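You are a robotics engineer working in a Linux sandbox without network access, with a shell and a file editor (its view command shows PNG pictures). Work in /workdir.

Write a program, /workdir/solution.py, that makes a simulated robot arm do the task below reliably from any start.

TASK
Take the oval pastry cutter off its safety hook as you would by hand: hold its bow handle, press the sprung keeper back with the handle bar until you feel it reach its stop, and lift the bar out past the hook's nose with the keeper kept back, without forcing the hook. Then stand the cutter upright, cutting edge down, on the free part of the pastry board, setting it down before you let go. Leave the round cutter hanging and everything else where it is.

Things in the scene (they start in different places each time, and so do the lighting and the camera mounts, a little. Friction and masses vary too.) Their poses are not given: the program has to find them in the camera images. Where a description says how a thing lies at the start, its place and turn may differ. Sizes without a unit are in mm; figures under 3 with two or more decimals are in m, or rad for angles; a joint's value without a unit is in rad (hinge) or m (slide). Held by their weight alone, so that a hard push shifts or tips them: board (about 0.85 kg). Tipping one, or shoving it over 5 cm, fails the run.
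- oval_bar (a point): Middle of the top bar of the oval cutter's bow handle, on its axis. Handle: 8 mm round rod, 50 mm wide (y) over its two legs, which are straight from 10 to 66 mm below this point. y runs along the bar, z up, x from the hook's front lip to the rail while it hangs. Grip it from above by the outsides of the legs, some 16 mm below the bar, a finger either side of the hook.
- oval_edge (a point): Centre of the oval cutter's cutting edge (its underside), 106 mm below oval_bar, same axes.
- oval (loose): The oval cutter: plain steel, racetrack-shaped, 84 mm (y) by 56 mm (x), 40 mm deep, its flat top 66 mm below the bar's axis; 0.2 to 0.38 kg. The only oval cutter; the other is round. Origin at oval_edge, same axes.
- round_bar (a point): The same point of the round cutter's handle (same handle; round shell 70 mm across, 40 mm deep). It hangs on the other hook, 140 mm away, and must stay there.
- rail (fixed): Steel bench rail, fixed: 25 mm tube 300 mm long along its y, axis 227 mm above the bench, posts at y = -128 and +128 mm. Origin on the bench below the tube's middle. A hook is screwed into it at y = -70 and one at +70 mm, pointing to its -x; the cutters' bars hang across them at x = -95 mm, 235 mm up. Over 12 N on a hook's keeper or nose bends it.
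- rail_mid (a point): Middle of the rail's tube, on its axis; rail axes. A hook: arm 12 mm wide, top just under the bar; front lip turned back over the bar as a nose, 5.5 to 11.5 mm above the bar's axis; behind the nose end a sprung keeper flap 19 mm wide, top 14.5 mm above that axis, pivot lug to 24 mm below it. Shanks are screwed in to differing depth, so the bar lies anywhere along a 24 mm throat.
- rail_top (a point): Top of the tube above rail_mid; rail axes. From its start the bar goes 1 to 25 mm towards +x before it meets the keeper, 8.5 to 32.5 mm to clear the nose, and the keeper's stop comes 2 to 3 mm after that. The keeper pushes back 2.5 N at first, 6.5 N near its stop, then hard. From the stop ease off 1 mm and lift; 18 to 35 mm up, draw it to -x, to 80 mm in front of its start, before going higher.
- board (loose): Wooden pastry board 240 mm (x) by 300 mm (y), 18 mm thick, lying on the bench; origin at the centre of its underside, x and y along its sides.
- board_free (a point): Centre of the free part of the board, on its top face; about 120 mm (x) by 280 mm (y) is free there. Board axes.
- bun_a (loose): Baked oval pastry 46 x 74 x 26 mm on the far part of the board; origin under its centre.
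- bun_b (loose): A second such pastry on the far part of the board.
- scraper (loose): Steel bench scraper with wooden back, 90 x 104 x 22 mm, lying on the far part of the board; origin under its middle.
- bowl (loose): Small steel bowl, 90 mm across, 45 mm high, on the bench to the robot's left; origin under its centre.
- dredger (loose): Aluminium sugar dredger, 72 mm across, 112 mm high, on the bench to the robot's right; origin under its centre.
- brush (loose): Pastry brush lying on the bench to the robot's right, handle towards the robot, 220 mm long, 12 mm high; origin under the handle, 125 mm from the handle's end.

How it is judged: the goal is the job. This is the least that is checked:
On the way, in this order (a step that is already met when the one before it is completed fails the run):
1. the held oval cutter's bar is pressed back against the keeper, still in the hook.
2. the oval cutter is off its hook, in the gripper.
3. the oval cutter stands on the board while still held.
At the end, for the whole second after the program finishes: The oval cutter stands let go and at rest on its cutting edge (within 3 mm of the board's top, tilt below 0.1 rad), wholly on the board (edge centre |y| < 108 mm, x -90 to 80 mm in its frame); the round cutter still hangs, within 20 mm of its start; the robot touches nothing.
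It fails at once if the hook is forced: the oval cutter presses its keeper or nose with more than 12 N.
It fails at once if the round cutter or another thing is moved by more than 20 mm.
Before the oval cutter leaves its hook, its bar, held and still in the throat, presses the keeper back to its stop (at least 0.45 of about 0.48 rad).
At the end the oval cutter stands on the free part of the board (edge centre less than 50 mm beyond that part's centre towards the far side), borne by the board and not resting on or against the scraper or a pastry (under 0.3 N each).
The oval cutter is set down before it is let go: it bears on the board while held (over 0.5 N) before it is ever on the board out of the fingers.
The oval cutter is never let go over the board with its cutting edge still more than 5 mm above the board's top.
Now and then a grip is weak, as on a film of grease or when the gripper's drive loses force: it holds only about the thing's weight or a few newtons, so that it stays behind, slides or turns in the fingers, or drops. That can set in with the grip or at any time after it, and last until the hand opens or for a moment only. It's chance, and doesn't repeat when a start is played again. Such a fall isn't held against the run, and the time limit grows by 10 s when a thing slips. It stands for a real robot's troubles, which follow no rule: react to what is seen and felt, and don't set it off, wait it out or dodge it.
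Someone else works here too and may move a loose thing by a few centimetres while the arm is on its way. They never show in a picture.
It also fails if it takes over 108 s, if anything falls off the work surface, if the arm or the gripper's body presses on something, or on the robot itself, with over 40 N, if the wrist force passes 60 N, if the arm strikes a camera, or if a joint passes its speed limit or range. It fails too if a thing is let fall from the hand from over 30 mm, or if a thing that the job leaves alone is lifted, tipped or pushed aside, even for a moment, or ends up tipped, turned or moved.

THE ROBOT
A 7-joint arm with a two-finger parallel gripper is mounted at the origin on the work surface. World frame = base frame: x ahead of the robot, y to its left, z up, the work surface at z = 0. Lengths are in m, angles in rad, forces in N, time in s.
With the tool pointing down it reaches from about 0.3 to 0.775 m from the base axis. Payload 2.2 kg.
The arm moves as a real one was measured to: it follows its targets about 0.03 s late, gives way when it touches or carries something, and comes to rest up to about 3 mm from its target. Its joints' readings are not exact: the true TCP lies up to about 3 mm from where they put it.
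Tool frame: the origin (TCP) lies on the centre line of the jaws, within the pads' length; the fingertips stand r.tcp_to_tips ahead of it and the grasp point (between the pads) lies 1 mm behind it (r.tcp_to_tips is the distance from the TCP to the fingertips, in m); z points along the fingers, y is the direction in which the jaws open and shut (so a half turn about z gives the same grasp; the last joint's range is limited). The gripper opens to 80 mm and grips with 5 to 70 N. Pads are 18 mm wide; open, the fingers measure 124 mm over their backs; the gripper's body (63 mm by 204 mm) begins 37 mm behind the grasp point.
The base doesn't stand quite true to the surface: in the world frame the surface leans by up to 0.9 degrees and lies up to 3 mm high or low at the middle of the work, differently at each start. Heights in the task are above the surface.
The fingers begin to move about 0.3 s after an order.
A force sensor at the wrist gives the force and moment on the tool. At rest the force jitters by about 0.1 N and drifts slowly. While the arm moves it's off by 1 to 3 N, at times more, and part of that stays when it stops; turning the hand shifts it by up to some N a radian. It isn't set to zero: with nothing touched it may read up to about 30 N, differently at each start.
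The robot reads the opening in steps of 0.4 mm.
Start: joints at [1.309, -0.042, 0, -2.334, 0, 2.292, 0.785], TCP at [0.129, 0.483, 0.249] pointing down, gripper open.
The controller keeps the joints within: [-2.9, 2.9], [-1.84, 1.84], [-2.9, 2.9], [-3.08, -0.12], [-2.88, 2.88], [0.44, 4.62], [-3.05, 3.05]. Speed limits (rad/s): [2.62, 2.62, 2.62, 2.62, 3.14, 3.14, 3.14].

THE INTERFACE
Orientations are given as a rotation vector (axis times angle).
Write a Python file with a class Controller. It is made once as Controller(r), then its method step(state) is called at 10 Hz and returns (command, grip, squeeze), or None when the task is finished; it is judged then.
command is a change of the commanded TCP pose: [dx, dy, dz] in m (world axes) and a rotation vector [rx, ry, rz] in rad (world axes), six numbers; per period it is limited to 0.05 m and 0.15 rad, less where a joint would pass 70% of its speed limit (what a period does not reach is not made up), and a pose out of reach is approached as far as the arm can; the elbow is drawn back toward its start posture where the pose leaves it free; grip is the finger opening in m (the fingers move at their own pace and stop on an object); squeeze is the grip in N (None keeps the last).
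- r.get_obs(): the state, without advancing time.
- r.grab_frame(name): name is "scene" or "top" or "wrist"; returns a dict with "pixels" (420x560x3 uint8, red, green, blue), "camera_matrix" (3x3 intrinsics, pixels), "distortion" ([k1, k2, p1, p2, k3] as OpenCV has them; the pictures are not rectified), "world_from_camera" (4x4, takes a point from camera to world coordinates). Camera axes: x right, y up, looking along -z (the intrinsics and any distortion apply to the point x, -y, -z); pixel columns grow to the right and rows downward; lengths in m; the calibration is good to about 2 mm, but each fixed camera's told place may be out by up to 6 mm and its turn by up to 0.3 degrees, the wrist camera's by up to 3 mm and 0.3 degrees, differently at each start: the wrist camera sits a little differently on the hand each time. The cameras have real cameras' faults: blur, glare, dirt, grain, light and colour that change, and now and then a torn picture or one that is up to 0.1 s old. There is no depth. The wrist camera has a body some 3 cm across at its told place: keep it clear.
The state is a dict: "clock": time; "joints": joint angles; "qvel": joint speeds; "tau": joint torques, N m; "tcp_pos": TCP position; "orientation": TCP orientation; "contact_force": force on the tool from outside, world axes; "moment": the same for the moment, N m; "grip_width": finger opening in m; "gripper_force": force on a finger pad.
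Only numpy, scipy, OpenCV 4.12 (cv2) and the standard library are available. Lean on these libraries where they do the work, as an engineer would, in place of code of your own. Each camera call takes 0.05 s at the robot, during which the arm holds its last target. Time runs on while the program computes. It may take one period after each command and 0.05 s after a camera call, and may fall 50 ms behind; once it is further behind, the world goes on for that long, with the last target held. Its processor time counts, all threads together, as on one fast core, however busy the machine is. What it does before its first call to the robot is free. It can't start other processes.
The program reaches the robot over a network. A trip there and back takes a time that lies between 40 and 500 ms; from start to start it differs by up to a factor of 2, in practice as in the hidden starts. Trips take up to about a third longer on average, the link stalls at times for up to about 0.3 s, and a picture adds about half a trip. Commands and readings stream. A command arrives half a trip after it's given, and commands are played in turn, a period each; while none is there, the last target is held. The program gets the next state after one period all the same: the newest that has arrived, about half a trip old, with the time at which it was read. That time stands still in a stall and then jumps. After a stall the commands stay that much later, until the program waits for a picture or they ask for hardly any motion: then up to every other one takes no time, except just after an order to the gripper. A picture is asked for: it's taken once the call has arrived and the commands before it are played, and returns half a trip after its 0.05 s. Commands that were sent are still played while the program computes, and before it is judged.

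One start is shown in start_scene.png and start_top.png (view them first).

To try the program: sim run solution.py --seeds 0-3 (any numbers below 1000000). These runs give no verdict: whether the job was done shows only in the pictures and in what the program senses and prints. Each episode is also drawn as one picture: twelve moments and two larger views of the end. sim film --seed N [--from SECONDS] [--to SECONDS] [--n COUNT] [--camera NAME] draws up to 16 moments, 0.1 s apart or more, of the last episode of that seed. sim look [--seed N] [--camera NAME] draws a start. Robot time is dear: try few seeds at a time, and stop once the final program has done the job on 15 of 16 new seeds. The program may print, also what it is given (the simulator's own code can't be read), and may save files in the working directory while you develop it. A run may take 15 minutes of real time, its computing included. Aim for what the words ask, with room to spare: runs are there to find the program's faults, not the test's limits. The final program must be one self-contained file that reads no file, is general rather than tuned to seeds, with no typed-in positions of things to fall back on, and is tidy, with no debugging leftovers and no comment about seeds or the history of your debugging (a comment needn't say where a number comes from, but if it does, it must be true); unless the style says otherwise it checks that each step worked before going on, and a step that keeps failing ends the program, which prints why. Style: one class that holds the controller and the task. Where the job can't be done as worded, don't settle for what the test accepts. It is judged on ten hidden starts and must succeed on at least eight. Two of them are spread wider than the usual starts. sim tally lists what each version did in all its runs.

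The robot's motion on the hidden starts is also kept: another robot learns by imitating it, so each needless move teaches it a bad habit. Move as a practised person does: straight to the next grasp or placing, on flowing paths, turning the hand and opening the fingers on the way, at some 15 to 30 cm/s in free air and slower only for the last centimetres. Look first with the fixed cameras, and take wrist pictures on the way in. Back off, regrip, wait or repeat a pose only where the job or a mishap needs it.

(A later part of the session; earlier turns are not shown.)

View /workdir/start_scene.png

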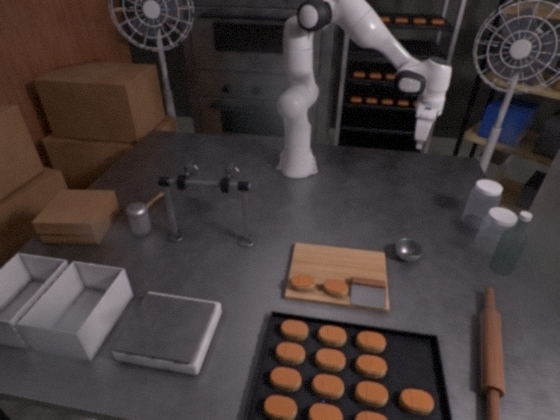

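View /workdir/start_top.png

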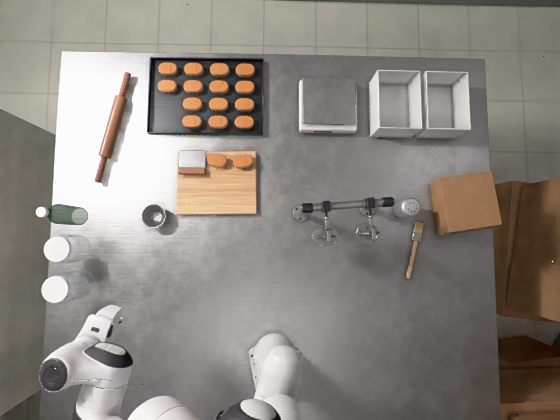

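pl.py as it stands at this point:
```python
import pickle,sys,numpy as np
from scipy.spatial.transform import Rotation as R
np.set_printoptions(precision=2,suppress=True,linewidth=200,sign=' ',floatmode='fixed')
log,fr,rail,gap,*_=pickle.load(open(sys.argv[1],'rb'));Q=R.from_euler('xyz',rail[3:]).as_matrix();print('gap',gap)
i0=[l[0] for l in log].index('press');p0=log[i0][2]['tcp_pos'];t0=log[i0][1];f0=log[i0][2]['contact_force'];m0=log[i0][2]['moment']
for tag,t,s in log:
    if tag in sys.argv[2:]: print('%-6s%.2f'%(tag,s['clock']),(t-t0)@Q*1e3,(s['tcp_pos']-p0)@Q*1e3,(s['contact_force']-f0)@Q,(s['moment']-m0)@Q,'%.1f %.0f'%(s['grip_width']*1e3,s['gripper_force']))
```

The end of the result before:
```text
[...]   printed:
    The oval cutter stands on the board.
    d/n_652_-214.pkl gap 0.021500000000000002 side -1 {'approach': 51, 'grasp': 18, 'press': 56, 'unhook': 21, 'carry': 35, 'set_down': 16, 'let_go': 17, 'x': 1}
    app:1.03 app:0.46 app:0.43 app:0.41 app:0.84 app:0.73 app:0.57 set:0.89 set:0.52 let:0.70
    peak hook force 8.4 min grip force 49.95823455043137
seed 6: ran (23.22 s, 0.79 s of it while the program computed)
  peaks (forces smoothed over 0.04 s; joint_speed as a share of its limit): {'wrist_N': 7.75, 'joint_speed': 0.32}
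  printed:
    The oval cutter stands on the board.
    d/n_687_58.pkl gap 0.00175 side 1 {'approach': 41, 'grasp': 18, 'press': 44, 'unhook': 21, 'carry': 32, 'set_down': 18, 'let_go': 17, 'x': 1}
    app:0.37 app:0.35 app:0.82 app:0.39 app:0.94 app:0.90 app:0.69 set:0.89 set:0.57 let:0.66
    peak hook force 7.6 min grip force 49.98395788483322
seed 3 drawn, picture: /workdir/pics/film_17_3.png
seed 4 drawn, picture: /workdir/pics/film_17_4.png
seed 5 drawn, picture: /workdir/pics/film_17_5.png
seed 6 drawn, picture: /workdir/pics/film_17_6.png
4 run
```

```bash
cd /workdir; python3 pl.py d/n_473_-108.pkl grasp press unhook carry set_down let_go | cut -c1-125;  python3 pl.py d/n_687_58.pkl  press unhook set_down| cut -c1-125
```

View /workdir/pics/film_17_6.png

```text
gap 0.00275
grasp 5.44 [  0.72   0.86  65.16] [  0.65   0.99  69.81] [-0.13  0.26  0.23] [ 0.06  0.05  0.02] 80.2 0
grasp 5.97 [  0.71   0.78  63.04] [  0.58   0.89  64.54] [ 0.05  0.26  0.15] [ 0.07  0.07 -0.00] 80.2 0
grasp 6.09 [  0.66   0.55  56.73] [  0.58   0.89  64.55] [-0.30  0.30  0.28] [ 0.07  0.08 -0.00] 80.2 0
grasp 6.19 [  0.56   0.33  46.20] [  0.44   1.05  63.92] [ 0.06  0.42  0.66] [ 0.08  0.06 -0.00] 80.2 0
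grasp 6.29 [  0.40   0.20  32.58] [  0.29   0.89  60.99] [-0.43  0.75  1.06] [ 0.07  0.07  0.01] 80.2 0
grasp 6.38 [  0.24   0.11  18.96] [  0.05   0.72  54.47] [-0.52  0.73  0.52] [ 0.07  0.05 -0.00] 80.2 0
grasp 6.47 [ 0.10  0.05  8.43] [-0.21  0.56 42.89] [-0.28  0.09  0.54] [ 0.07  0.07  0.01] 80.2 0
grasp 6.58 [ 0.03  0.01  2.12] [-0.30  0.48 26.77] [-0.46  0.62  0.32] [ 0.06  0.07 -0.00] 80.2 0
grasp 6.65 [ 0.00  0.00  0.00] [-0.31  0.42 16.39] [-0.11  1.03 -0.79] [ 0.06  0.06  0.01] 80.2 0
grasp 6.78 [ 0.00  0.00  0.00] [-0.24  0.22  4.15] [-0.01  0.80 -0.51] [ 0.07  0.06  0.01] 80.2 0
grasp 6.87 [ 0.00  0.00  0.00] [-0.11  0.10 -0.03] [-0.29  0.44 -0.71] [ 0.08  0.06  0.01] 80.2 0
grasp 6.97 [ 0.00  0.00  0.00] [-0.03  0.05 -0.79] [-0.27  0.56  0.35] [ 0.07  0.08 -0.01] 80.2 0
grasp 7.08 [ 0.00  0.00  0.00] [ 0.01 -0.03 -0.56] [-0.28  0.33  0.11] [ 0.05  0.07  0.01] 80.2 0
grasp 7.18 [ 0.00  0.00  0.00] [ 0.05 -0.02 -0.40] [-0.24  0.49 -0.07] [ 0.06  0.07 -0.02] 80.2 0
grasp 7.28 [ 0.00  0.00  0.00] [ 0.09 -0.01 -0.26] [-0.48  0.50  0.09] [ 0.06  0.06 -0.00] 76.6 0
grasp 7.32 [ 0.00  0.00  0.00] [ 0.10 -0.02 -0.20] [-0.47  0.45 -0.03] [ 0.07  0.06 -0.00] 73.1 0
grasp 7.46 [ 0.00  0.00  0.00] [ 0.09 -0.03 -0.05] [-0.56  0.28 -0.03] [ 0.06  0.05  0.02] 59.3 0
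grasp 7.53 [ 0.00  0.00  0.00] [ 0.05 -0.00 -0.03] [-0.37  0.24 -0.01] [ 0.07  0.06  0.02] 52.5 0
grasp 7.67 [ 0.00  0.00  0.00] [ 0.01 -0.00  0.00] [-0.06  0.19  0.01] [ 0.02  0.01  0.02] 48.6 50
press 7.76 [ 0.00  0.00  0.00] [ 0.00  0.00  0.00] [ 0.00  0.00  0.00] [ 0.00  0.00  0.00] 48.6 50
press 7.83 [ 0.97 -0.00 -0.01] [-0.00 -0.00 -0.00] [ 0.04  0.02 -0.26] [ 0.01 -0.01  0.00] 48.6 50
press 7.99 [ 1.95 -0.00 -0.02] [-0.01  0.00 -0.00] [ 0.26 -0.03 -0.18] [ 0.01 -0.04  0.01] 48.6 50
press 8.09 [ 2.94 -0.00 -0.04] [-0.00  0.01 -0.02] [-0.26 -0.37  0.47] [-0.06  0.04 -0.01] 48.6 50
press 8.19 [ 3.89 -0.00 -0.05] [ 0.18  0.04 -0.03] [-1.36 -0.40  0.88] [ 0.00  0.26  0.01] 48.6 50
press 8.29 [ 4.71 -0.00 -0.06] [ 1.11  0.22 -0.03] [-1.36  0.34  1.15] [ 0.05  0.25 -0.00] 48.6 50
press 8.37 [ 5.54 -0.00 -0.07] [ 2.08  0.30 -0.04] [-1.35  0.06  1.29] [ 0.07  0.25  0.01] 48.6 50
press 8.48 [ 6.37 -0.00 -0.08] [ 3.04  0.26 -0.07] [-3.17  1.23  2.81] [ 0.25  0.66 -0.00] 48.6 50
press 8.58 [ 6.95 -0.00 -0.09] [ 3.09  0.26 -0.05] [-4.06  1.01  2.58] [ 0.19  0.80 -0.00] 48.6 50
press 8.68 [ 7.46 -0.00 -0.09] [ 3.51  0.22 -0.05] [-4.44  1.22  2.76] [ 0.19  0.88  0.01] 48.6 50
press 8.77 [ 7.92 -0.00 -0.10] [ 4.20  0.16 -0.05] [-4.72  1.09  2.99] [ 0.19  0.92 -0.01] 48.6 50
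press 8.88 [ 8.35 -0.00 -0.10] [ 4.93  0.10 -0.05] [-4.99  0.75  2.88] [ 0.19  0.95 -0.01] 48.6 50
press 8.99 [ 8.77 -0.00 -0.11] [ 5.28  0.09 -0.05] [-4.86  1.17  2.99] [ 0.18  0.99 -0.00] 48.6 50
press 9.09 [ 9.16 -0.00 -0.11] [ 5.64  0.09 -0.05] [-5.23  1.01  3.13] [ 0.18  1.03 -0.02] 48.6 50
press 9.18 [ 9.54 -0.00 -0.12] [ 5.96  0.09 -0.05] [-5.30  1.11  3.31] [ 0.21  1.06  0.02] 48.6 50
press 9.26 [ 9.89 -0.00 -0.12] [ 6.25  0.09 -0.05] [-5.49  1.17  3.36] [ 0.21  1.09 -0.00] 48.6 50
press 9.38 [10.23 -0.00 -0.13] [ 6.62  0.08 -0.05] [-5.66  1.04  3.20] [ 0.20  1.13 -0.02] 48.6 50
press 9.47 [10.54 -0.00 -0.13] [ 6.86  0.08 -0.06] [-5.91  0.93  3.41] [ 0.21  1.16  0.01] 48.6 50
press 9.56 [10.84 -0.00 -0.13] [ 7.08  0.08 -0.06] [-6.08  0.83  3.81] [ 0.20  1.21  0.00] 48.6 50
press 9.66 [11.10 -0.00 -0.14] [ 7.33  0.07 -0.06] [-6.12  1.16  3.66] [ 0.23  1.23  0.00] 48.6 50
press 9.78 [11.36 -0.00 -0.14] [ 7.66  0.04 -0.06] [-6.34  1.10  3.72] [ 0.21  1.26  0.00] 48.6 50
press 9.88 [11.60 -0.00 -0.14] [ 7.87  0.02 -0.06] [-6.63  1.00  3.60] [ 0.20  1.28 -0.00] 48.6 50
press 9.98 [11.82 -0.00 -0.15] [ 8.10 -0.00 -0.06] [-6.46  0.81  3.65] [ 0.21  1.29 -0.01] 48.6 50
press 10.05 [12.04 -0.00 -0.15] [ 8.24 -0.02 -0.06] [-6.59  1.09  3.56] [ 0.21  1.29 -0.01] 48.6 50
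press 10.12 [12.26 -0.00 -0.15] [ 8.39 -0.03 -0.06] [-6.49  1.08  3.81] [ 0.19  1.32 -0.00] 48.6 50
press 10.28 [12.46 -0.00 -0.15] [ 8.68 -0.06 -0.06] [-6.92  0.94  4.03] [ 0.20  1.36 -0.00] 48.6 50
press 10.38 [12.64 -0.00 -0.16] [ 8.86 -0.08 -0.06] [-6.99  0.95  3.84] [ 0.19  1.37 -0.00] 48.6 50
press 10.49 [12.81 -0.00 -0.16] [ 9.05 -0.09 -0.06] [-7.32  0.88  4.11] [ 0.20  1.37 -0.01] 48.6 50
press 10.59 [12.98 -0.00 -0.16] [ 9.21 -0.11 -0.06] [-7.14  1.12  3.95] [ 0.20  1.40 -0.01] 48.6 50
press 10.69 [13.14 -0.00 -0.16] [ 9.36 -0.13 -0.06] [-7.02  0.92  4.05] [ 0.19  1.40  0.00] 48.6 50
press 10.79 [13.29 -0.00 -0.16] [ 9.50 -0.14 -0.06] [-7.31  1.21  3.79] [ 0.18  1.42 -0.01] 48.6 50
press 10.88 [13.44 -0.00 -0.17] [ 9.62 -0.15 -0.06] [-7.18  0.85  3.81] [ 0.18  1.43  0.00] 48.6 50
press 10.96 [13.59 -0.00 -0.17] [ 9.73 -0.16 -0.06] [-7.27  0.94  4.08] [ 0.18  1.42 -0.01] 48.6 50
press 11.07 [13.74 -0.00 -0.17] [ 9.87 -0.18 -0.06] [-7.24  0.94  3.83] [ 0.18  1.46 -0.00] 48.6 50
press 11.17 [13.89 -0.00 -0.17] [10.00 -0.19 -0.06] [-7.14  0.96  3.94] [ 0.17  1.45 -0.01] 48.6 50
press 11.26 [14.04 -0.00 -0.17] [10.11 -0.20 -0.06] [-7.21  0.82  4.00] [ 0.18  1.45  0.01] 48.6 50
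press 11.36 [14.19 -0.00 -0.18] [10.24 -0.21 -0.06] [-7.35  0.92  3.87] [ 0.18  1.47  0.00] 48.6 50
press 11.46 [14.34 -0.00 -0.18] [10.37 -0.22 -0.06] [-7.39  0.67  3.84] [ 0.18  1.48 -0.00] 48.6 50
press 11.59 [14.49 -0.00 -0.18] [10.54 -0.24 -0.06] [-7.52  0.79  3.76] [ 0.16  1.48 -0.01] 48.6 50
press 11.66 [14.64 -0.00 -0.18] [10.62 -0.25 -0.06] [-7.45  0.90  3.98] [ 0.17  1.47 -0.01] 48.6 50
press 11.75 [14.79 -0.00 -0.18] [10.74 -0.25 -0.06] [-7.62  0.70  3.79] [ 0.18  1.48  0.01] 48.6 50
press 11.86 [14.94 -0.00 -0.19] [10.89 -0.27 -0.06] [-7.42  0.75  3.69] [ 0.15  1.49  0.00] 48.6 50
press 11.98 [15.09 -0.00 -0.19] [11.05 -0.28 -0.06] [-7.29  1.03  3.87] [ 0.16  1.53  0.02] 48.6 50
press 12.07 [15.24 -0.00 -0.19] [11.17 -0.29 -0.06] [-7.60  0.70  3.88] [ 0.15  1.54 -0.00] 48.6 50
press 12.19 [15.39 -0.00 -0.19] [11.32 -0.30 -0.06] [-7.61  0.85  4.21] [ 0.16  1.52 -0.00] 48.6 50
press 12.26 [15.54 -0.00 -0.19] [11.41 -0.31 -0.06] [-7.35  0.88  4.31] [ 0.16  1.52 -0.00] 48.6 50
press 12.36 [15.69 -0.00 -0.19] [11.54 -0.32 -0.06] [-7.31  0.84  4.11] [ 0.17  1.53  0.00] 48.6 50
press 12.47 [15.84 -0.00 -0.20] [11.68 -0.33 -0.06] [-7.81  0.51  4.10] [ 0.15  1.54  0.00] 48.6 50
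press 12.58 [15.99 -0.00 -0.20] [11.84 -0.34 -0.05] [-7.69  0.75  3.90] [ 0.15  1.54 -0.00] 48.6 50
press 12.69 [16.14 -0.00 -0.20] [11.98 -0.35 -0.06] [-7.87  1.01  4.17] [ 0.15  1.57 -0.01] 48.6 50
press 12.75 [16.29 -0.00 -0.20] [12.06 -0.36 -0.05] [-7.77  0.39  4.13] [ 0.16  1.54 -0.01] 48.6 50
press 12.86 [16.44 -0.00 -0.20] [12.21 -0.37 -0.05] [-7.83  0.72  3.89] [ 0.13  1.57 -0.01] 48.6 50
press 12.97 [16.59 -0.00 -0.21] [12.36 -0.38 -0.05] [-7.80  0.85  4.21] [ 0.14  1.59  0.00] 48.6 50
press 13.09 [16.74 -0.00 -0.21] [12.53 -0.39 -0.05] [-7.92  0.70  4.08] [ 0.14  1.59  0.00] 48.6 50
press 13.18 [16.89 -0.00 -0.21] [12.65 -0.40 -0.05] [-7.88  0.72  4.11] [ 0.15  1.58  0.00] 48.6 50
press 13.28 [17.04 -0.00 -0.21] [12.79 -0.41 -0.05] [-7.94  0.41  4.32] [ 0.13  1.59 -0.02] 48.6 50
press 13.39 [17.19 -0.00 -0.21] [12.93 -0.42 -0.05] [-8.00  0.73  3.74] [ 0.14  1.58 -0.01] 48.6 50
press 13.49 [17.34 -0.00 -0.21] [13.06 -0.43 -0.05] [-8.11  0.92  4.43] [ 0.15  1.64 -0.01] 48.6 50
press 13.53 [17.49 -0.00 -0.22] [13.07 -0.43 -0.04] [-7.99  0.70  4.15] [ 0.14  1.64 -0.01] 48.6 50
press 13.67 [17.64 -0.00 -0.22] [13.10 -0.43 -0.04] [-8.48  1.01  4.30] [ 0.13  1.70 -0.00] 48.6 50
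unhook13.79 [17.79 -0.00 -0.22] [13.12 -0.43 -0.05] [-8.94  0.97  4.59] [ 0.16  1.79  0.00] 48.6 50
unhook13.88 [16.79 -0.00 -0.21] [13.14 -0.43 -0.05] [-9.01  1.10  4.46] [ 0.16  1.81 -0.00] 48.6 50
unhook13.99 [15.79 -0.00 -0.20] [13.16 -0.44 -0.05] [-9.38  0.77  4.90] [ 0.17  1.88 -0.01] 48.6 50
unhook14.08 [14.79 -0.00 -0.18] [13.17 -0.44 -0.05] [-9.27  1.19  4.62] [ 0.20  1.84 -0.00] 48.6 50
unhook14.18 [ 14.80   0.00   0.72] [13.13 -0.45 -0.06] [-8.53  1.36  4.99] [ 0.26  1.73 -0.00] 48.6 50
unhook14.29 [ 14.82   0.01   1.62] [13.07 -0.46 -0.09] [-7.69  1.96  5.31] [ 0.36  1.57 -0.00] 48.6 50
unhook14.39 [ 14.83   0.01   2.52] [13.00 -0.46 -0.06] [-6.89  1.65  4.12] [ 0.33  1.32  0.00] 48.6 50
unhook14.49 [ 14.84   0.02   3.42] [12.99 -0.47  0.00] [-6.10  1.50  2.57] [ 0.26  1.25 -0.01] 48.6 50
unhook14.59 [ 14.85   0.03   4.32] [12.90 -0.49  0.08] [-6.06  1.29  0.88] [ 0.21  1.21  0.01] 48.6 50
unhook14.68 [ 14.86   0.03   5.22] [12.63 -0.48  0.19] [-6.43  0.77 -0.50] [ 0.17  1.21  0.00] 48.6 50
unhook14.76 [ 14.87   0.04   6.12] [12.33 -0.48  0.38] [-6.51  0.92 -1.65] [ 0.16  1.25 -0.00] 48.6 50
unhook14.89 [ 14.88   0.04   7.02] [12.12 -0.55  1.09] [-6.25  0.66 -1.84] [ 0.08  1.19  0.01] 48.6 50
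unhook14.93 [ 14.89   0.05   7.92] [12.15 -0.56  1.49] [-5.98  0.28 -1.32] [ 0.07  1.14  0.01] 48.6 50
unhook14.93 [ 14.90   0.05   8.82] [12.15 -0.56  1.49] [-5.98  0.28 -1.32] [ 0.07  1.14  0.01] 48.6 50
unhook15.18 [ 14.90   0.05   8.82] [12.48 -0.39  3.98] [-4.76  0.42 -1.47] [ 0.10  0.94 -0.01] 48.6 50
unhook15.22 [ 14.93   0.06  10.55] [12.48 -0.37  3.98] [-4.77  0.10 -1.58] [ 0.04  0.91  0.01] 48.6 50
unhook15.38 [ 14.98   0.09  14.65] [12.47 -0.36  4.20] [-4.60  0.19 -2.36] [ 0.06  0.93 -0.01] 48.6 50
unhook15.49 [ 15.03   0.11  18.81] [12.54 -0.28  5.23] [-4.61  0.17 -2.86] [ 0.07  0.89  0.01] 48.6 50
unhook15.57 [ 15.08   0.14  22.98] [12.73 -0.25  6.54] [-4.18  0.23 -2.89] [ 0.07  0.84 -0.00] 48.6 50
unhook15.69 [ 15.13   0.16  27.08] [13.23 -0.25 11.02] [-3.08  0.30 -3.16] [ 0.09  0.67 -0.00] 48.6 50
unhook15.79 [ 15.15   0.17  28.81] [13.80 -0.21 16.27] [-2.24  0.52 -1.82] [ 0.07  0.53 -0.00] 48.6 50
unhook15.89 [ 15.15   0.17  28.81] [15.13 -0.14 21.48] [ 0.13  0.07 -2.59] [ 0.05 -0.00 -0.00] 48.6 50
unhook15.99 [ 15.15   0.17  28.81] [ 15.34   0.22  24.43] [-0.12  0.21 -3.19] [ 0.08  0.06  0.03] 48.6 50
carry 16.09 [ 15.15   0.17  28.81] [ 15.18   0.17  26.12] [-0.59  0.31 -3.02] [ 0.07  0.04  0.01] 48.6 50
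carry 16.19 [ 11.18   0.17  28.81] [ 15.10   0.16  26.31] [-0.32  0.31 -2.92] [ 0.08  0.04  0.01] 48.6 50
carry 16.28 [  5.30   0.17  28.81] [ 15.10   0.17  26.30] [-0.20  0.30 -3.03] [ 0.08  0.06  0.00] 48.6 50
carry 16.39 [-6.48  0.17 28.81] [ 14.99   0.15  26.25] [-0.00  0.20 -2.69] [ 0.08 -0.03  0.01] 48.6 50
carry 16.48 [-23.19   0.17  28.81] [ 12.74   0.01  25.80] [ 0.72  0.27 -3.19] [ 0.07 -0.06  0.02] 48.6 50
carry 16.58 [-44.69   0.17  28.81] [  6.42   0.05  25.66] [ 0.57  0.55 -2.87] [ 0.08 -0.09  0.01] 48.6 50
carry 16.69 [-67.39   0.22  28.81] [-5.99  0.23 26.01] [ 0.82 -0.20 -2.66] [ 0.08 -0.13  0.00] 48.6 50
carry 16.78 [-85.12   3.79  28.79] [-21.94   0.04  26.19] [ 1.40  0.63 -3.29] [ 0.07 -0.08  0.01] 48.6 50
carry 16.87 [-96.86  12.87  28.73] [-39.96  -0.27  26.33] [ 0.53  1.11 -3.76] [ 0.04 -0.03 -0.00] 48.6 50
carry 16.99 [-102.96   27.55   28.64] [-69.15   0.11  26.60] [-1.03 -0.78 -2.71] [-0.03  0.20  0.00] 48.6 50
carry 17.07 [-103.66   47.98   28.51] [-83.63   2.50  26.75] [-1.87 -0.29 -2.55] [-0.11  0.25 -0.00] 48.6 50
carry 17.19 [-103.07   73.05   28.36] [-98.44  13.36  26.54] [-0.64 -0.33 -3.01] [-0.05  0.19  0.02] 48.6 50
carry 17.28 [-102.44   99.46   28.19] [-103.80   26.25   26.31] [-1.21 -1.80 -4.37] [-0.18  0.23  0.00] 48.6 50
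carry 17.38 [-101.81  125.87   28.03] [-104.29   45.28   26.27] [-0.12 -1.82 -3.22] [-0.09  0.11  0.01] 48.6 50
carry 17.45 [-101.18  152.28   27.86] [-102.95   64.24   26.26] [ 0.02 -0.40 -3.83] [ 0.03  0.02  0.02] 48.6 50
carry 17.57 [-100.55  178.69   27.70] [-101.83   95.69   26.15] [-0.58  0.72 -3.02] [ 0.09  0.03  0.03] 48.6 50
carry 17.69 [-97.18 204.83  27.50] [-101.68  128.50   26.11] [ 0.35 -0.37 -2.06] [ 0.03  0.08  0.01] 48.6 50
carry 17.76 [-87.29 229.24  27.23] [-101.35  145.89   26.05] [ 0.73 -0.07 -2.64] [ 0.04  0.03  0.01] 48.6 50
carry 17.89 [-71.52 250.36  26.91] [-100.19  181.07   25.93] [-1.57  0.41 -3.16] [ 0.08  0.11  0.00] 48.6 50
carry 17.99 [-53.53 269.70  26.57] [-97.70 207.09  25.66] [-0.77  0.56 -3.55] [ 0.13  0.20 -0.00] 48.6 50
carry 18.06 [-35.54 289.04  26.23] [-93.35 223.58  26.04] [-2.16  0.68 -3.07] [ 0.11  0.26  0.01] 48.6 50
carry 18.18 [-17.55 308.39  25.90] [-74.72 251.24  26.30] [-0.43  0.11 -2.72] [ 0.17  0.16  0.01] 48.6 50
carry 18.27 [   0.44  327.73   25.56] [-56.32 268.67  25.04] [ 0.01  0.89 -3.02] [ 0.10  0.02  0.01] 48.6 50
carry 18.39 [  18.43  347.07   25.22] [-34.16 291.06  24.05] [-0.66 -0.33 -2.77] [ 0.05 -0.00  0.01] 48.6 50
carry 18.49 [  36.42  366.42   24.88] [-17.02 310.61  24.28] [ 0.06  0.47 -1.96] [ 0.08  0.08  0.02] 48.6 50
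carry 18.57 [  54.27  385.61   23.98] [ -3.92 324.94  24.28] [ 0.13  0.50 -2.28] [ 0.05  0.08  0.01] 48.6 50
carry 18.69 [  69.78  402.34   17.61] [  18.88  349.02   23.44] [-1.03  0.62 -3.49] [ 0.06  0.05  0.01] 48.6 50
carry 18.79 [  82.81  416.43    4.79] [  37.06  368.28   22.79] [-0.25  0.52 -2.87] [ 0.05  0.03  0.01] 48.6 50
carry 18.84 [ 92.26 426.72 -11.49] [  45.93  377.91   22.51] [-1.26  0.17 -2.77] [ 0.05  0.03  0.01] 48.6 50
carry 18.99 [ 98.97 434.04 -24.92] [  69.98  404.19   16.15] [ 0.46  1.24 -1.03] [ 0.17 -0.02  0.01] 48.6 50
carry 19.09 [103.71 439.20 -34.40] [  82.36  417.72    2.25] [-0.10  0.62 -2.43] [ 0.16 -0.05  0.00] 48.6 50
carry 19.19 [106.07 441.77 -39.12] [ 91.64 427.61 -16.16] [-0.06  0.64 -3.66] [ 0.16 -0.04 -0.01] 48.6 50
set_down19.28 [107.67 443.51 -42.32] [ 97.94 433.56 -30.15] [-0.17  0.07 -4.15] [ 0.10 -0.01  0.01] 48.6 50
set_down19.34 [107.67 443.51 -42.32] [101.04 436.57 -35.83] [-0.21 -0.14 -3.86] [ 0.08 -0.01 -0.00] 48.6 50
set_down20.09 [107.65 444.23 -44.23] [107.21 442.90 -44.75] [-0.32  0.48 -2.57] [ 0.08  0.03  0.02] 48.6 50
set_down20.16 [107.59 446.36 -49.96] [107.21 442.90 -44.75] [-0.28  0.25 -2.86] [ 0.08  0.05  0.00] 48.6 50
set_down20.27 [107.49 449.92 -59.51] [107.27 442.70 -44.94] [-0.43  0.39 -2.56] [ 0.07  0.05  0.01] 48.6 50
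set_down20.38 [107.35 453.52 -72.34] [107.02 443.65 -47.66] [-0.20 -0.66 -2.34] [-0.01  0.02  0.01] 48.6 50
set_down20.48 [107.19 455.10 -85.75] [105.83 447.20 -55.04] [-0.35 -0.10 -1.59] [ 0.08  0.06  0.01] 48.6 50
set_down20.57 [107.05 455.13 -96.84] [105.09 451.37 -67.53] [-0.50 -0.11 -2.45] [ 0.09  0.07  0.00] 48.6 50
set_down20.67 [ 106.96  455.09 -103.85] [105.27 453.95 -79.24] [-0.77  0.23 -3.34] [ 0.17  0.06  0.02] 48.6 50
set_down20.78 [ 106.93  455.07 -106.80] [105.82 454.18 -91.64] [-0.63 -0.29 -2.66] [ 0.06  0.03  0.01] 48.6 50
set_down20.89 [ 106.92  455.06 -107.80] [ 105.61  454.09 -103.17] [-0.25  0.10 -2.97] [ 0.08  0.06  0.01] 48.6 50
set_down20.98 [ 106.90  455.06 -108.80] [ 105.58  454.24 -108.57] [-0.28  0.60 -4.35] [ 0.10  0.06  0.01] 48.6 50
set_down21.07 [ 106.89  455.05 -109.80] [ 106.11  454.13 -109.43] [-0.34  0.19 -3.23] [ 0.08  0.04  0.02] 48.6 50
set_down21.19 [ 106.88  455.04 -110.80] [ 106.54  454.07 -109.74] [-0.06  0.68 -3.11] [ 0.10  0.05  0.01] 48.6 50
set_down21.25 [ 106.87  455.04 -111.80] [ 106.43  454.16 -110.05] [-0.35  0.11 -2.82] [ 0.07  0.05  0.00] 48.6 50
set_down21.32 [ 106.85  455.03 -112.80] [ 106.39  454.32 -110.57] [-0.16  0.42 -2.71] [ 0.10  0.04  0.01] 48.6 50
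set_down21.49 [ 106.84  455.03 -113.80] [ 107.09  454.30 -111.15] [-1.40 -0.70  4.11] [-0.02  0.34  0.05] 48.6 50
set_down21.59 [ 106.84  455.03 -113.80] [ 107.28  454.40 -111.21] [-2.06 -1.04  5.82] [-0.05  0.41  0.04] 48.6 50
set_down21.68 [ 106.84  455.03 -113.80] [ 107.40  454.45 -111.26] [-2.41 -1.21  7.73] [-0.09  0.49  0.05] 48.6 50
let_go21.75 [ 106.84  455.03 -113.80] [ 107.52  454.48 -111.31] [-2.66 -1.30  9.24] [-0.09  0.56  0.05] 48.6 50
let_go21.88 [ 106.84  455.03 -113.80] [ 107.59  454.51 -111.32] [-2.19 -1.34  9.01] [-0.09  0.55  0.04] 48.6 50
let_go21.99 [ 106.84  455.03 -113.80] [ 107.61  454.50 -111.33] [-2.51 -1.31  8.80] [-0.10  0.55  0.06] 48.6 50
let_go22.09 [ 106.84  455.03 -113.80] [ 107.62  454.50 -111.33] [-2.71 -1.55  8.78] [-0.10  0.57  0.04] 48.6 50
let_go22.19 [ 106.84  455.03 -113.80] [ 107.63  454.50 -111.33] [-2.67 -1.35  9.02] [-0.13  0.58  0.05] 48.6 50
let_go22.29 [ 106.84  455.03 -113.80] [ 107.64  454.50 -111.33] [-2.82 -1.60  9.09] [-0.12  0.57  0.03] 48.6 50
let_go22.35 [ 106.84  455.03 -113.80] [ 107.65  454.50 -111.34] [-2.46 -1.08  8.59] [-0.03  0.50  0.03] 49.0 28
let_go22.49 [ 106.84  455.03 -113.80] [ 106.86  454.46 -114.13] [-0.72  0.40 -0.20] [ 0.06  0.08  0.01] 59.6 0
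let_go22.59 [ 106.84  455.03 -113.80] [ 107.08  454.62 -114.76] [-0.18  0.18  0.68] [ 0.07  0.06  0.01] 69.1 0
let_go22.65 [ 106.87  455.04 -111.81] [ 107.12  454.59 -114.83] [-0.17 -0.03  0.63] [ 0.07  0.05  0.01] 75.1 0
let_go22.77 [ 106.94  455.07 -105.90] [ 107.10  454.55 -115.02] [-0.27  0.26  0.09] [ 0.07  0.05  0.00] 79.8 0
let_go22.84 [107.06 455.13 -96.03] [ 107.09  454.60 -115.10] [-0.09  0.29  0.07] [ 0.08  0.07  0.01] 79.8 0
let_go22.96 [107.23 455.21 -82.20] [ 107.49  454.84 -114.05] [-0.37  0.19 -0.04] [ 0.09  0.06  0.02] 80.2 0
let_go23.07 [107.44 455.31 -65.41] [ 108.34  455.13 -108.18] [-0.36  0.92 -1.28] [ 0.07  0.06  0.02] 80.2 0
let_go23.19 [107.61 455.40 -51.59] [108.71 455.22 -95.37] [ 0.14  0.47 -0.71] [ 0.09  0.06  0.01] 80.2 0
let_go23.27 [107.73 455.46 -41.72] [108.81 455.32 -82.85] [ 0.24  0.42 -0.37] [ 0.11  0.05  0.02] 80.2 0
let_go23.36 [107.81 455.49 -35.81] [108.80 455.31 -68.64] [ 0.30 -0.15  0.22] [ 0.08  0.05  0.01] 80.2 0
let_go23.45 [107.83 455.50 -33.81] [108.73 455.29 -53.65] [-0.06  1.01  0.63] [ 0.07  0.06  0.02] 80.2 0
gap 0.00175
press 7.67 [ 0.00  0.00  0.00] [ 0.00  0.00  0.00] [ 0.00  0.00  0.00] [ 0.00  0.00  0.00] 48.6 50
press 7.79 [ 0.91  0.00  0.02] [-0.00  0.00  0.00] [ 0.15  0.05  0.33] [-0.01  0.01  0.02] 48.6 50
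press 7.88 [ 1.82  0.00  0.03] [-0.01  0.01  0.01] [-0.26  0.17  0.29] [-0.01  0.00 -0.00] 48.6 50
press 7.98 [ 2.73  0.00  0.05] [ 0.09 -0.00  0.05] [-0.44  0.31 -0.43] [ 0.05  0.07  0.01] 48.6 50
press 8.08 [ 3.60  0.00  0.06] [ 0.48 -0.32  0.11] [-0.31  0.26 -1.54] [ 0.06  0.04 -0.01] 48.6 50
press 8.17 [ 4.50  0.00  0.07] [ 1.17 -0.65  0.12] [-0.37  0.24 -1.21] [ 0.02  0.06  0.01] 48.6 50
press 8.29 [ 5.38  0.00  0.09] [ 1.51 -0.59  0.12] [-2.54 -0.89 -0.78] [-0.15  0.48  0.01] 48.6 50
press 8.38 [ 6.01  0.00  0.10] [ 1.73 -0.48  0.13] [-3.15 -0.62 -0.56] [-0.13  0.58  0.00] 48.6 50
press 8.48 [ 6.58  0.00  0.11] [ 2.49 -0.25  0.13] [-3.37 -0.34 -0.17] [-0.08  0.65  0.01] 48.6 50
press 8.53 [ 7.11  0.00  0.12] [ 2.88 -0.20  0.14] [-3.74 -0.36 -0.42] [-0.08  0.68  0.00] 48.6 50
press 8.68 [ 7.63  0.00  0.13] [ 3.67 -0.15  0.15] [-3.99 -0.24 -0.16] [-0.07  0.75 -0.01] 48.6 50
press 8.79 [ 8.11  0.00  0.13] [ 4.11 -0.15  0.17] [-4.02 -0.03 -0.32] [-0.09  0.76 -0.01] 48.6 50
press 8.87 [ 8.58  0.00  0.14] [ 4.44 -0.15  0.17] [-4.35 -0.50 -0.24] [-0.11  0.81  0.00] 48.6 50
press 8.97 [ 9.02  0.00  0.15] [ 4.88 -0.14  0.17] [-4.44 -0.36 -0.35] [-0.11  0.84 -0.01] 48.6 50
press 9.07 [ 9.44  0.00  0.16] [ 5.24 -0.13  0.18] [-4.38 -0.48 -0.29] [-0.12  0.88 -0.01] 48.6 50
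press 9.18 [ 9.84  0.00  0.16] [ 5.62 -0.08  0.18] [-4.57 -0.57 -0.36] [-0.12  0.92 -0.02] 48.6 50
press 9.28 [ 10.22   0.00   0.17] [ 5.97 -0.04  0.19] [-5.10 -0.65 -0.55] [-0.09  0.94 -0.01] 48.6 50
press 9.38 [ 10.58   0.00   0.17] [ 6.30 -0.01  0.19] [-4.89 -0.54 -0.57] [-0.11  0.96 -0.01] 48.6 50
press 9.47 [ 10.93   0.00   0.18] [ 6.58  0.03  0.20] [-5.20 -0.43 -0.42] [-0.08  0.97 -0.00] 48.6 50
press 9.54 [ 11.28   0.00   0.19] [ 6.78  0.05  0.20] [-5.16 -0.39 -0.47] [-0.10  0.99 -0.00] 48.6 50
press 9.69 [ 11.61   0.00   0.19] [ 7.21  0.10  0.21] [-5.40 -0.33 -0.33] [-0.08  1.04 -0.01] 48.6 50
press 9.78 [ 11.92   0.00   0.20] [ 7.47  0.14  0.21] [-5.40 -0.36 -0.35] [-0.08  1.06 -0.00] 48.6 50
press 9.88 [ 12.21   0.00   0.20] [ 7.75  0.17  0.22] [-5.36 -0.45 -0.25] [-0.06  1.08  0.00] 48.6 50
press 9.98 [ 12.49   0.00   0.21] [ 8.02  0.20  0.23] [-5.61 -0.42 -0.54] [-0.05  1.10 -0.00] 48.6 50
press 10.06 [ 12.76   0.00   0.21] [ 8.21  0.22  0.23] [-5.80 -0.51 -0.36] [-0.07  1.11 -0.01] 48.6 50
press 10.18 [ 13.03   0.00   0.22] [ 8.50  0.25  0.23] [-5.97 -0.16 -0.27] [-0.07  1.13 -0.02] 48.6 50
press 10.28 [ 13.28   0.00   0.22] [ 8.73  0.28  0.24] [-5.90 -0.39 -0.11] [-0.06  1.15 -0.02] 48.6 50
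press 10.39 [ 13.53   0.00   0.22] [ 8.97  0.30  0.24] [-6.17 -0.39 -0.52] [-0.07  1.15 -0.02] 48.6 50
press 10.48 [ 13.77   0.00   0.23] [ 9.17  0.32  0.25] [-6.13 -0.05 -0.14] [-0.05  1.18 -0.01] 48.6 50
press 10.48 [ 13.99   0.00   0.23] [ 9.17  0.32  0.25] [-6.13 -0.05 -0.14] [-0.05  1.18 -0.01] 48.6 50
press 10.69 [ 13.99   0.00   0.23] [ 9.61  0.37  0.25] [-6.38 -0.30 -0.11] [-0.07  1.19 -0.01] 48.6 50
press 10.78 [ 14.21   0.00   0.23] [ 9.80  0.38  0.26] [-6.27 -0.15 -0.02] [-0.05  1.19 -0.01] 48.6 50
press 10.89 [ 14.43   0.00   0.24] [ 9.96  0.40  0.26] [-6.29 -0.04 -0.07] [-0.05  1.20 -0.01] 48.6 50
press 10.93 [ 14.64   0.00   0.24] [ 9.96  0.40  0.26] [-6.16 -0.22 -0.29] [-0.05  1.20 -0.03] 48.6 50
press 11.07 [ 14.85   0.00   0.25] [ 10.12   0.42   0.27] [-6.61 -0.23 -0.12] [-0.05  1.23 -0.01] 48.6 50
press 11.18 [ 15.05   0.00   0.25] [ 10.38   0.44   0.27] [-6.36 -0.21 -0.29] [-0.04  1.23 -0.02] 48.6 50
press 11.28 [ 15.24   0.00   0.25] [ 10.57   0.45   0.27] [-6.70 -0.19 -0.08] [-0.03  1.24 -0.02] 48.6 50
press 11.38 [ 15.43   0.00   0.26] [ 10.74   0.47   0.27] [-6.51 -0.05  0.02] [-0.04  1.24 -0.02] 48.6 50
press 11.48 [ 15.62   0.00   0.26] [ 10.91   0.48   0.28] [-6.41 -0.17  0.07] [-0.05  1.24 -0.02] 48.6 50
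press 11.58 [ 15.81   0.00   0.26] [ 11.09   0.49   0.28] [-6.27 -0.18 -0.10] [-0.02  1.25 -0.02] 48.6 50
press 11.68 [ 15.99   0.00   0.26] [ 11.26   0.51   0.29] [-6.44  0.02 -0.21] [-0.04  1.27 -0.02] 48.6 50
press 11.78 [ 16.16   0.00   0.27] [ 11.43   0.52   0.29] [-6.45  0.00  0.13] [-0.03  1.24 -0.02] 48.6 50
press 11.88 [ 16.35   0.00   0.27] [ 11.54   0.53   0.29] [-6.66  0.05 -0.04] [-0.03  1.30 -0.01] 48.6 50
press 11.97 [ 16.50   0.00   0.27] [ 11.56   0.53   0.30] [-7.18 -0.11  0.15] [-0.05  1.34 -0.03] 48.6 50
unhook12.07 [ 16.65   0.00   0.28] [ 11.59   0.53   0.30] [-7.53 -0.23  0.03] [-0.05  1.40 -0.02] 48.6 50
unhook12.18 [ 15.65   0.00   0.26] [ 11.61   0.53   0.31] [-7.43 -0.42  0.20] [-0.09  1.46 -0.02] 48.6 50
unhook12.22 [ 14.65   0.00   0.24] [ 11.63   0.54   0.31] [-7.58 -0.24  0.07] [-0.09  1.47 -0.02] 48.6 50
unhook12.38 [ 13.65   0.00   0.23] [ 11.63   0.56   0.31] [-7.63 -0.41  0.00] [-0.14  1.43 -0.03] 48.6 50
unhook12.47 [ 13.64   0.01   1.13] [ 11.60   0.58   0.30] [-7.46 -1.07  0.09] [-0.18  1.39 -0.02] 48.6 50
unhook12.57 [ 13.62   0.02   2.03] [ 11.54   0.64   0.30] [-6.43 -1.00  0.33] [-0.23  1.25 -0.03] 48.6 50
unhook12.64 [ 13.61   0.03   2.93] [ 11.46   0.70   0.26] [-5.36 -1.07  0.62] [-0.22  1.08 -0.01] 48.6 50
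unhook12.73 [ 13.59   0.04   3.82] [ 11.22   0.83   0.32] [-5.67 -0.93 -0.18] [-0.15  1.05 -0.01] 48.6 50
unhook12.88 [ 13.58   0.05   4.72] [ 10.91   0.91   0.51] [-5.77 -0.59 -1.87] [-0.12  1.13 -0.02] 48.6 50
unhook12.98 [ 13.57   0.06   5.62] [ 10.78   1.10   0.89] [-5.69 -0.28 -2.48] [-0.04  1.11 -0.04] 48.6 50
unhook13.07 [ 13.55   0.07   6.52] [ 10.68   1.24   1.53] [-5.05 -0.32 -2.33] [ 0.01  1.05 -0.02] 48.6 50
unhook13.14 [ 13.54   0.08   7.42] [ 10.80   1.25   2.54] [-4.77  0.69 -1.47] [ 0.03  0.93 -0.02] 48.6 50
unhook13.23 [ 13.52   0.09   8.32] [ 11.13   1.02   4.01] [-4.10  0.55 -2.03] [ 0.11  0.81 -0.00] 48.6 50
unhook13.39 [ 13.49   0.12  10.19] [ 10.98   0.92   4.27] [-4.35  0.17 -3.06] [ 0.04  0.83 -0.02] 48.6 50
unhook13.47 [ 13.42   0.16  14.46] [ 10.98   0.90   4.61] [-4.66 -0.13 -3.31] [ 0.05  0.82 -0.02] 48.6 50
unhook13.58 [ 13.35   0.21  18.77] [ 11.15   0.84   5.71] [-4.19  0.29 -3.07] [ 0.04  0.78  0.00] 48.6 50
unhook13.68 [ 13.28   0.26  23.09] [ 11.31   0.79   7.31] [-3.59 -0.26 -3.60] [ 0.01  0.70 -0.00] 48.6 50
unhook13.78 [ 13.21   0.31  27.36] [ 11.57   0.82  10.64] [-3.15  0.03 -3.71] [ 0.02  0.61  0.01] 48.6 50
unhook13.88 [ 13.18   0.33  29.22] [ 11.94   0.81  15.96] [-2.01 -0.08 -2.47] [ 0.02  0.44 -0.02] 48.6 50
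unhook13.99 [ 13.18   0.33  29.22] [ 13.21   0.59  22.00] [-0.05  0.45 -3.30] [ 0.03 -0.06  0.01] 48.6 50
unhook14.07 [ 13.18   0.33  29.22] [ 13.65   0.06  24.28] [ 0.21 -0.09 -3.87] [-0.01 -0.06  0.01] 48.6 50
set_down17.38 [ 120.98 -423.40  -38.70] [ 106.04 -412.70  -16.18] [-0.24  1.19 -5.26] [-0.02 -0.08 -0.00] 48.6 50
set_down17.48 [ 120.98 -423.40  -38.70] [ 111.95 -417.73  -28.84] [ 0.41  1.04 -6.03] [ 0.01 -0.08  0.00] 48.6 50
set_down18.07 [ 121.36 -423.07  -41.15] [ 120.23 -423.32  -40.32] [ 0.09  0.88 -3.44] [ 0.04 -0.01  0.00] 48.6 50
set_down18.23 [ 122.48 -422.06  -48.47] [ 120.23 -423.26  -40.34] [-0.06  0.42 -4.00] [-0.01 -0.03 -0.01] 48.6 50
set_down18.30 [ 124.24 -420.51  -60.72] [ 120.10 -422.78  -40.98] [ 0.11  0.83 -3.28] [ 0.04 -0.04  0.01] 48.6 50
set_down18.41 [ 125.47 -419.61  -75.61] [ 120.43 -422.12  -45.73] [ 0.05  0.81 -2.61] [ 0.02 -0.07  0.02] 48.6 50
set_down18.52 [ 125.82 -419.62  -88.98] [ 121.41 -421.25  -56.07] [-0.41  0.84 -2.37] [-0.03 -0.02  0.01] 48.6 50
set_down18.61 [ 125.96 -419.72  -97.45] [ 122.58 -419.77  -69.11] [ 0.46  1.57 -2.91] [ 0.05 -0.01  0.00] 48.6 50
set_down18.70 [ 126.02 -419.76 -100.95] [ 123.56 -419.15  -84.33] [ 0.70  1.01 -3.84] [ 0.08 -0.05  0.03] 48.6 50
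set_down18.82 [ 126.04 -419.77 -101.95] [ 124.14 -419.97  -98.94] [ 0.12  1.09 -4.47] [-0.00 -0.04  0.01] 48.6 50
set_down18.92 [ 126.05 -419.78 -102.95] [ 124.48 -420.16 -103.20] [-0.06  0.34 -4.22] [-0.00 -0.04  0.02] 48.6 50
set_down19.02 [ 126.07 -419.79 -103.95] [ 124.89 -419.69 -103.13] [ 0.11  0.72 -3.52] [ 0.01 -0.05  0.02] 48.6 50
set_down19.11 [ 126.09 -419.80 -104.95] [ 124.95 -419.56 -103.24] [ 0.20  0.75 -3.31] [ 0.02 -0.06  0.01] 48.6 50
set_down19.23 [ 126.10 -419.82 -105.95] [ 124.77 -419.73 -104.12] [-0.43  0.81 -1.85] [-0.08 -0.02  0.01] 48.6 50
set_down19.27 [ 126.12 -419.83 -106.95] [ 124.95 -419.76 -104.15] [-0.30  0.95 -1.71] [-0.01 -0.03  0.00] 48.6 50
set_down19.42 [ 126.14 -419.84 -107.94] [ 125.19 -419.70 -104.26] [-0.65  1.05  1.62] [-0.06  0.12  0.01] 48.6 50
set_down19.52 [ 126.14 -419.84 -107.94] [ 125.33 -419.67 -104.34] [-1.37  1.28  3.36] [-0.09  0.16 -0.01] 48.6 50
set_down19.62 [ 126.14 -419.84 -107.94] [ 125.45 -419.66 -104.39] [-1.27  1.23  4.82] [-0.09  0.21 -0.01] 48.6 50
```

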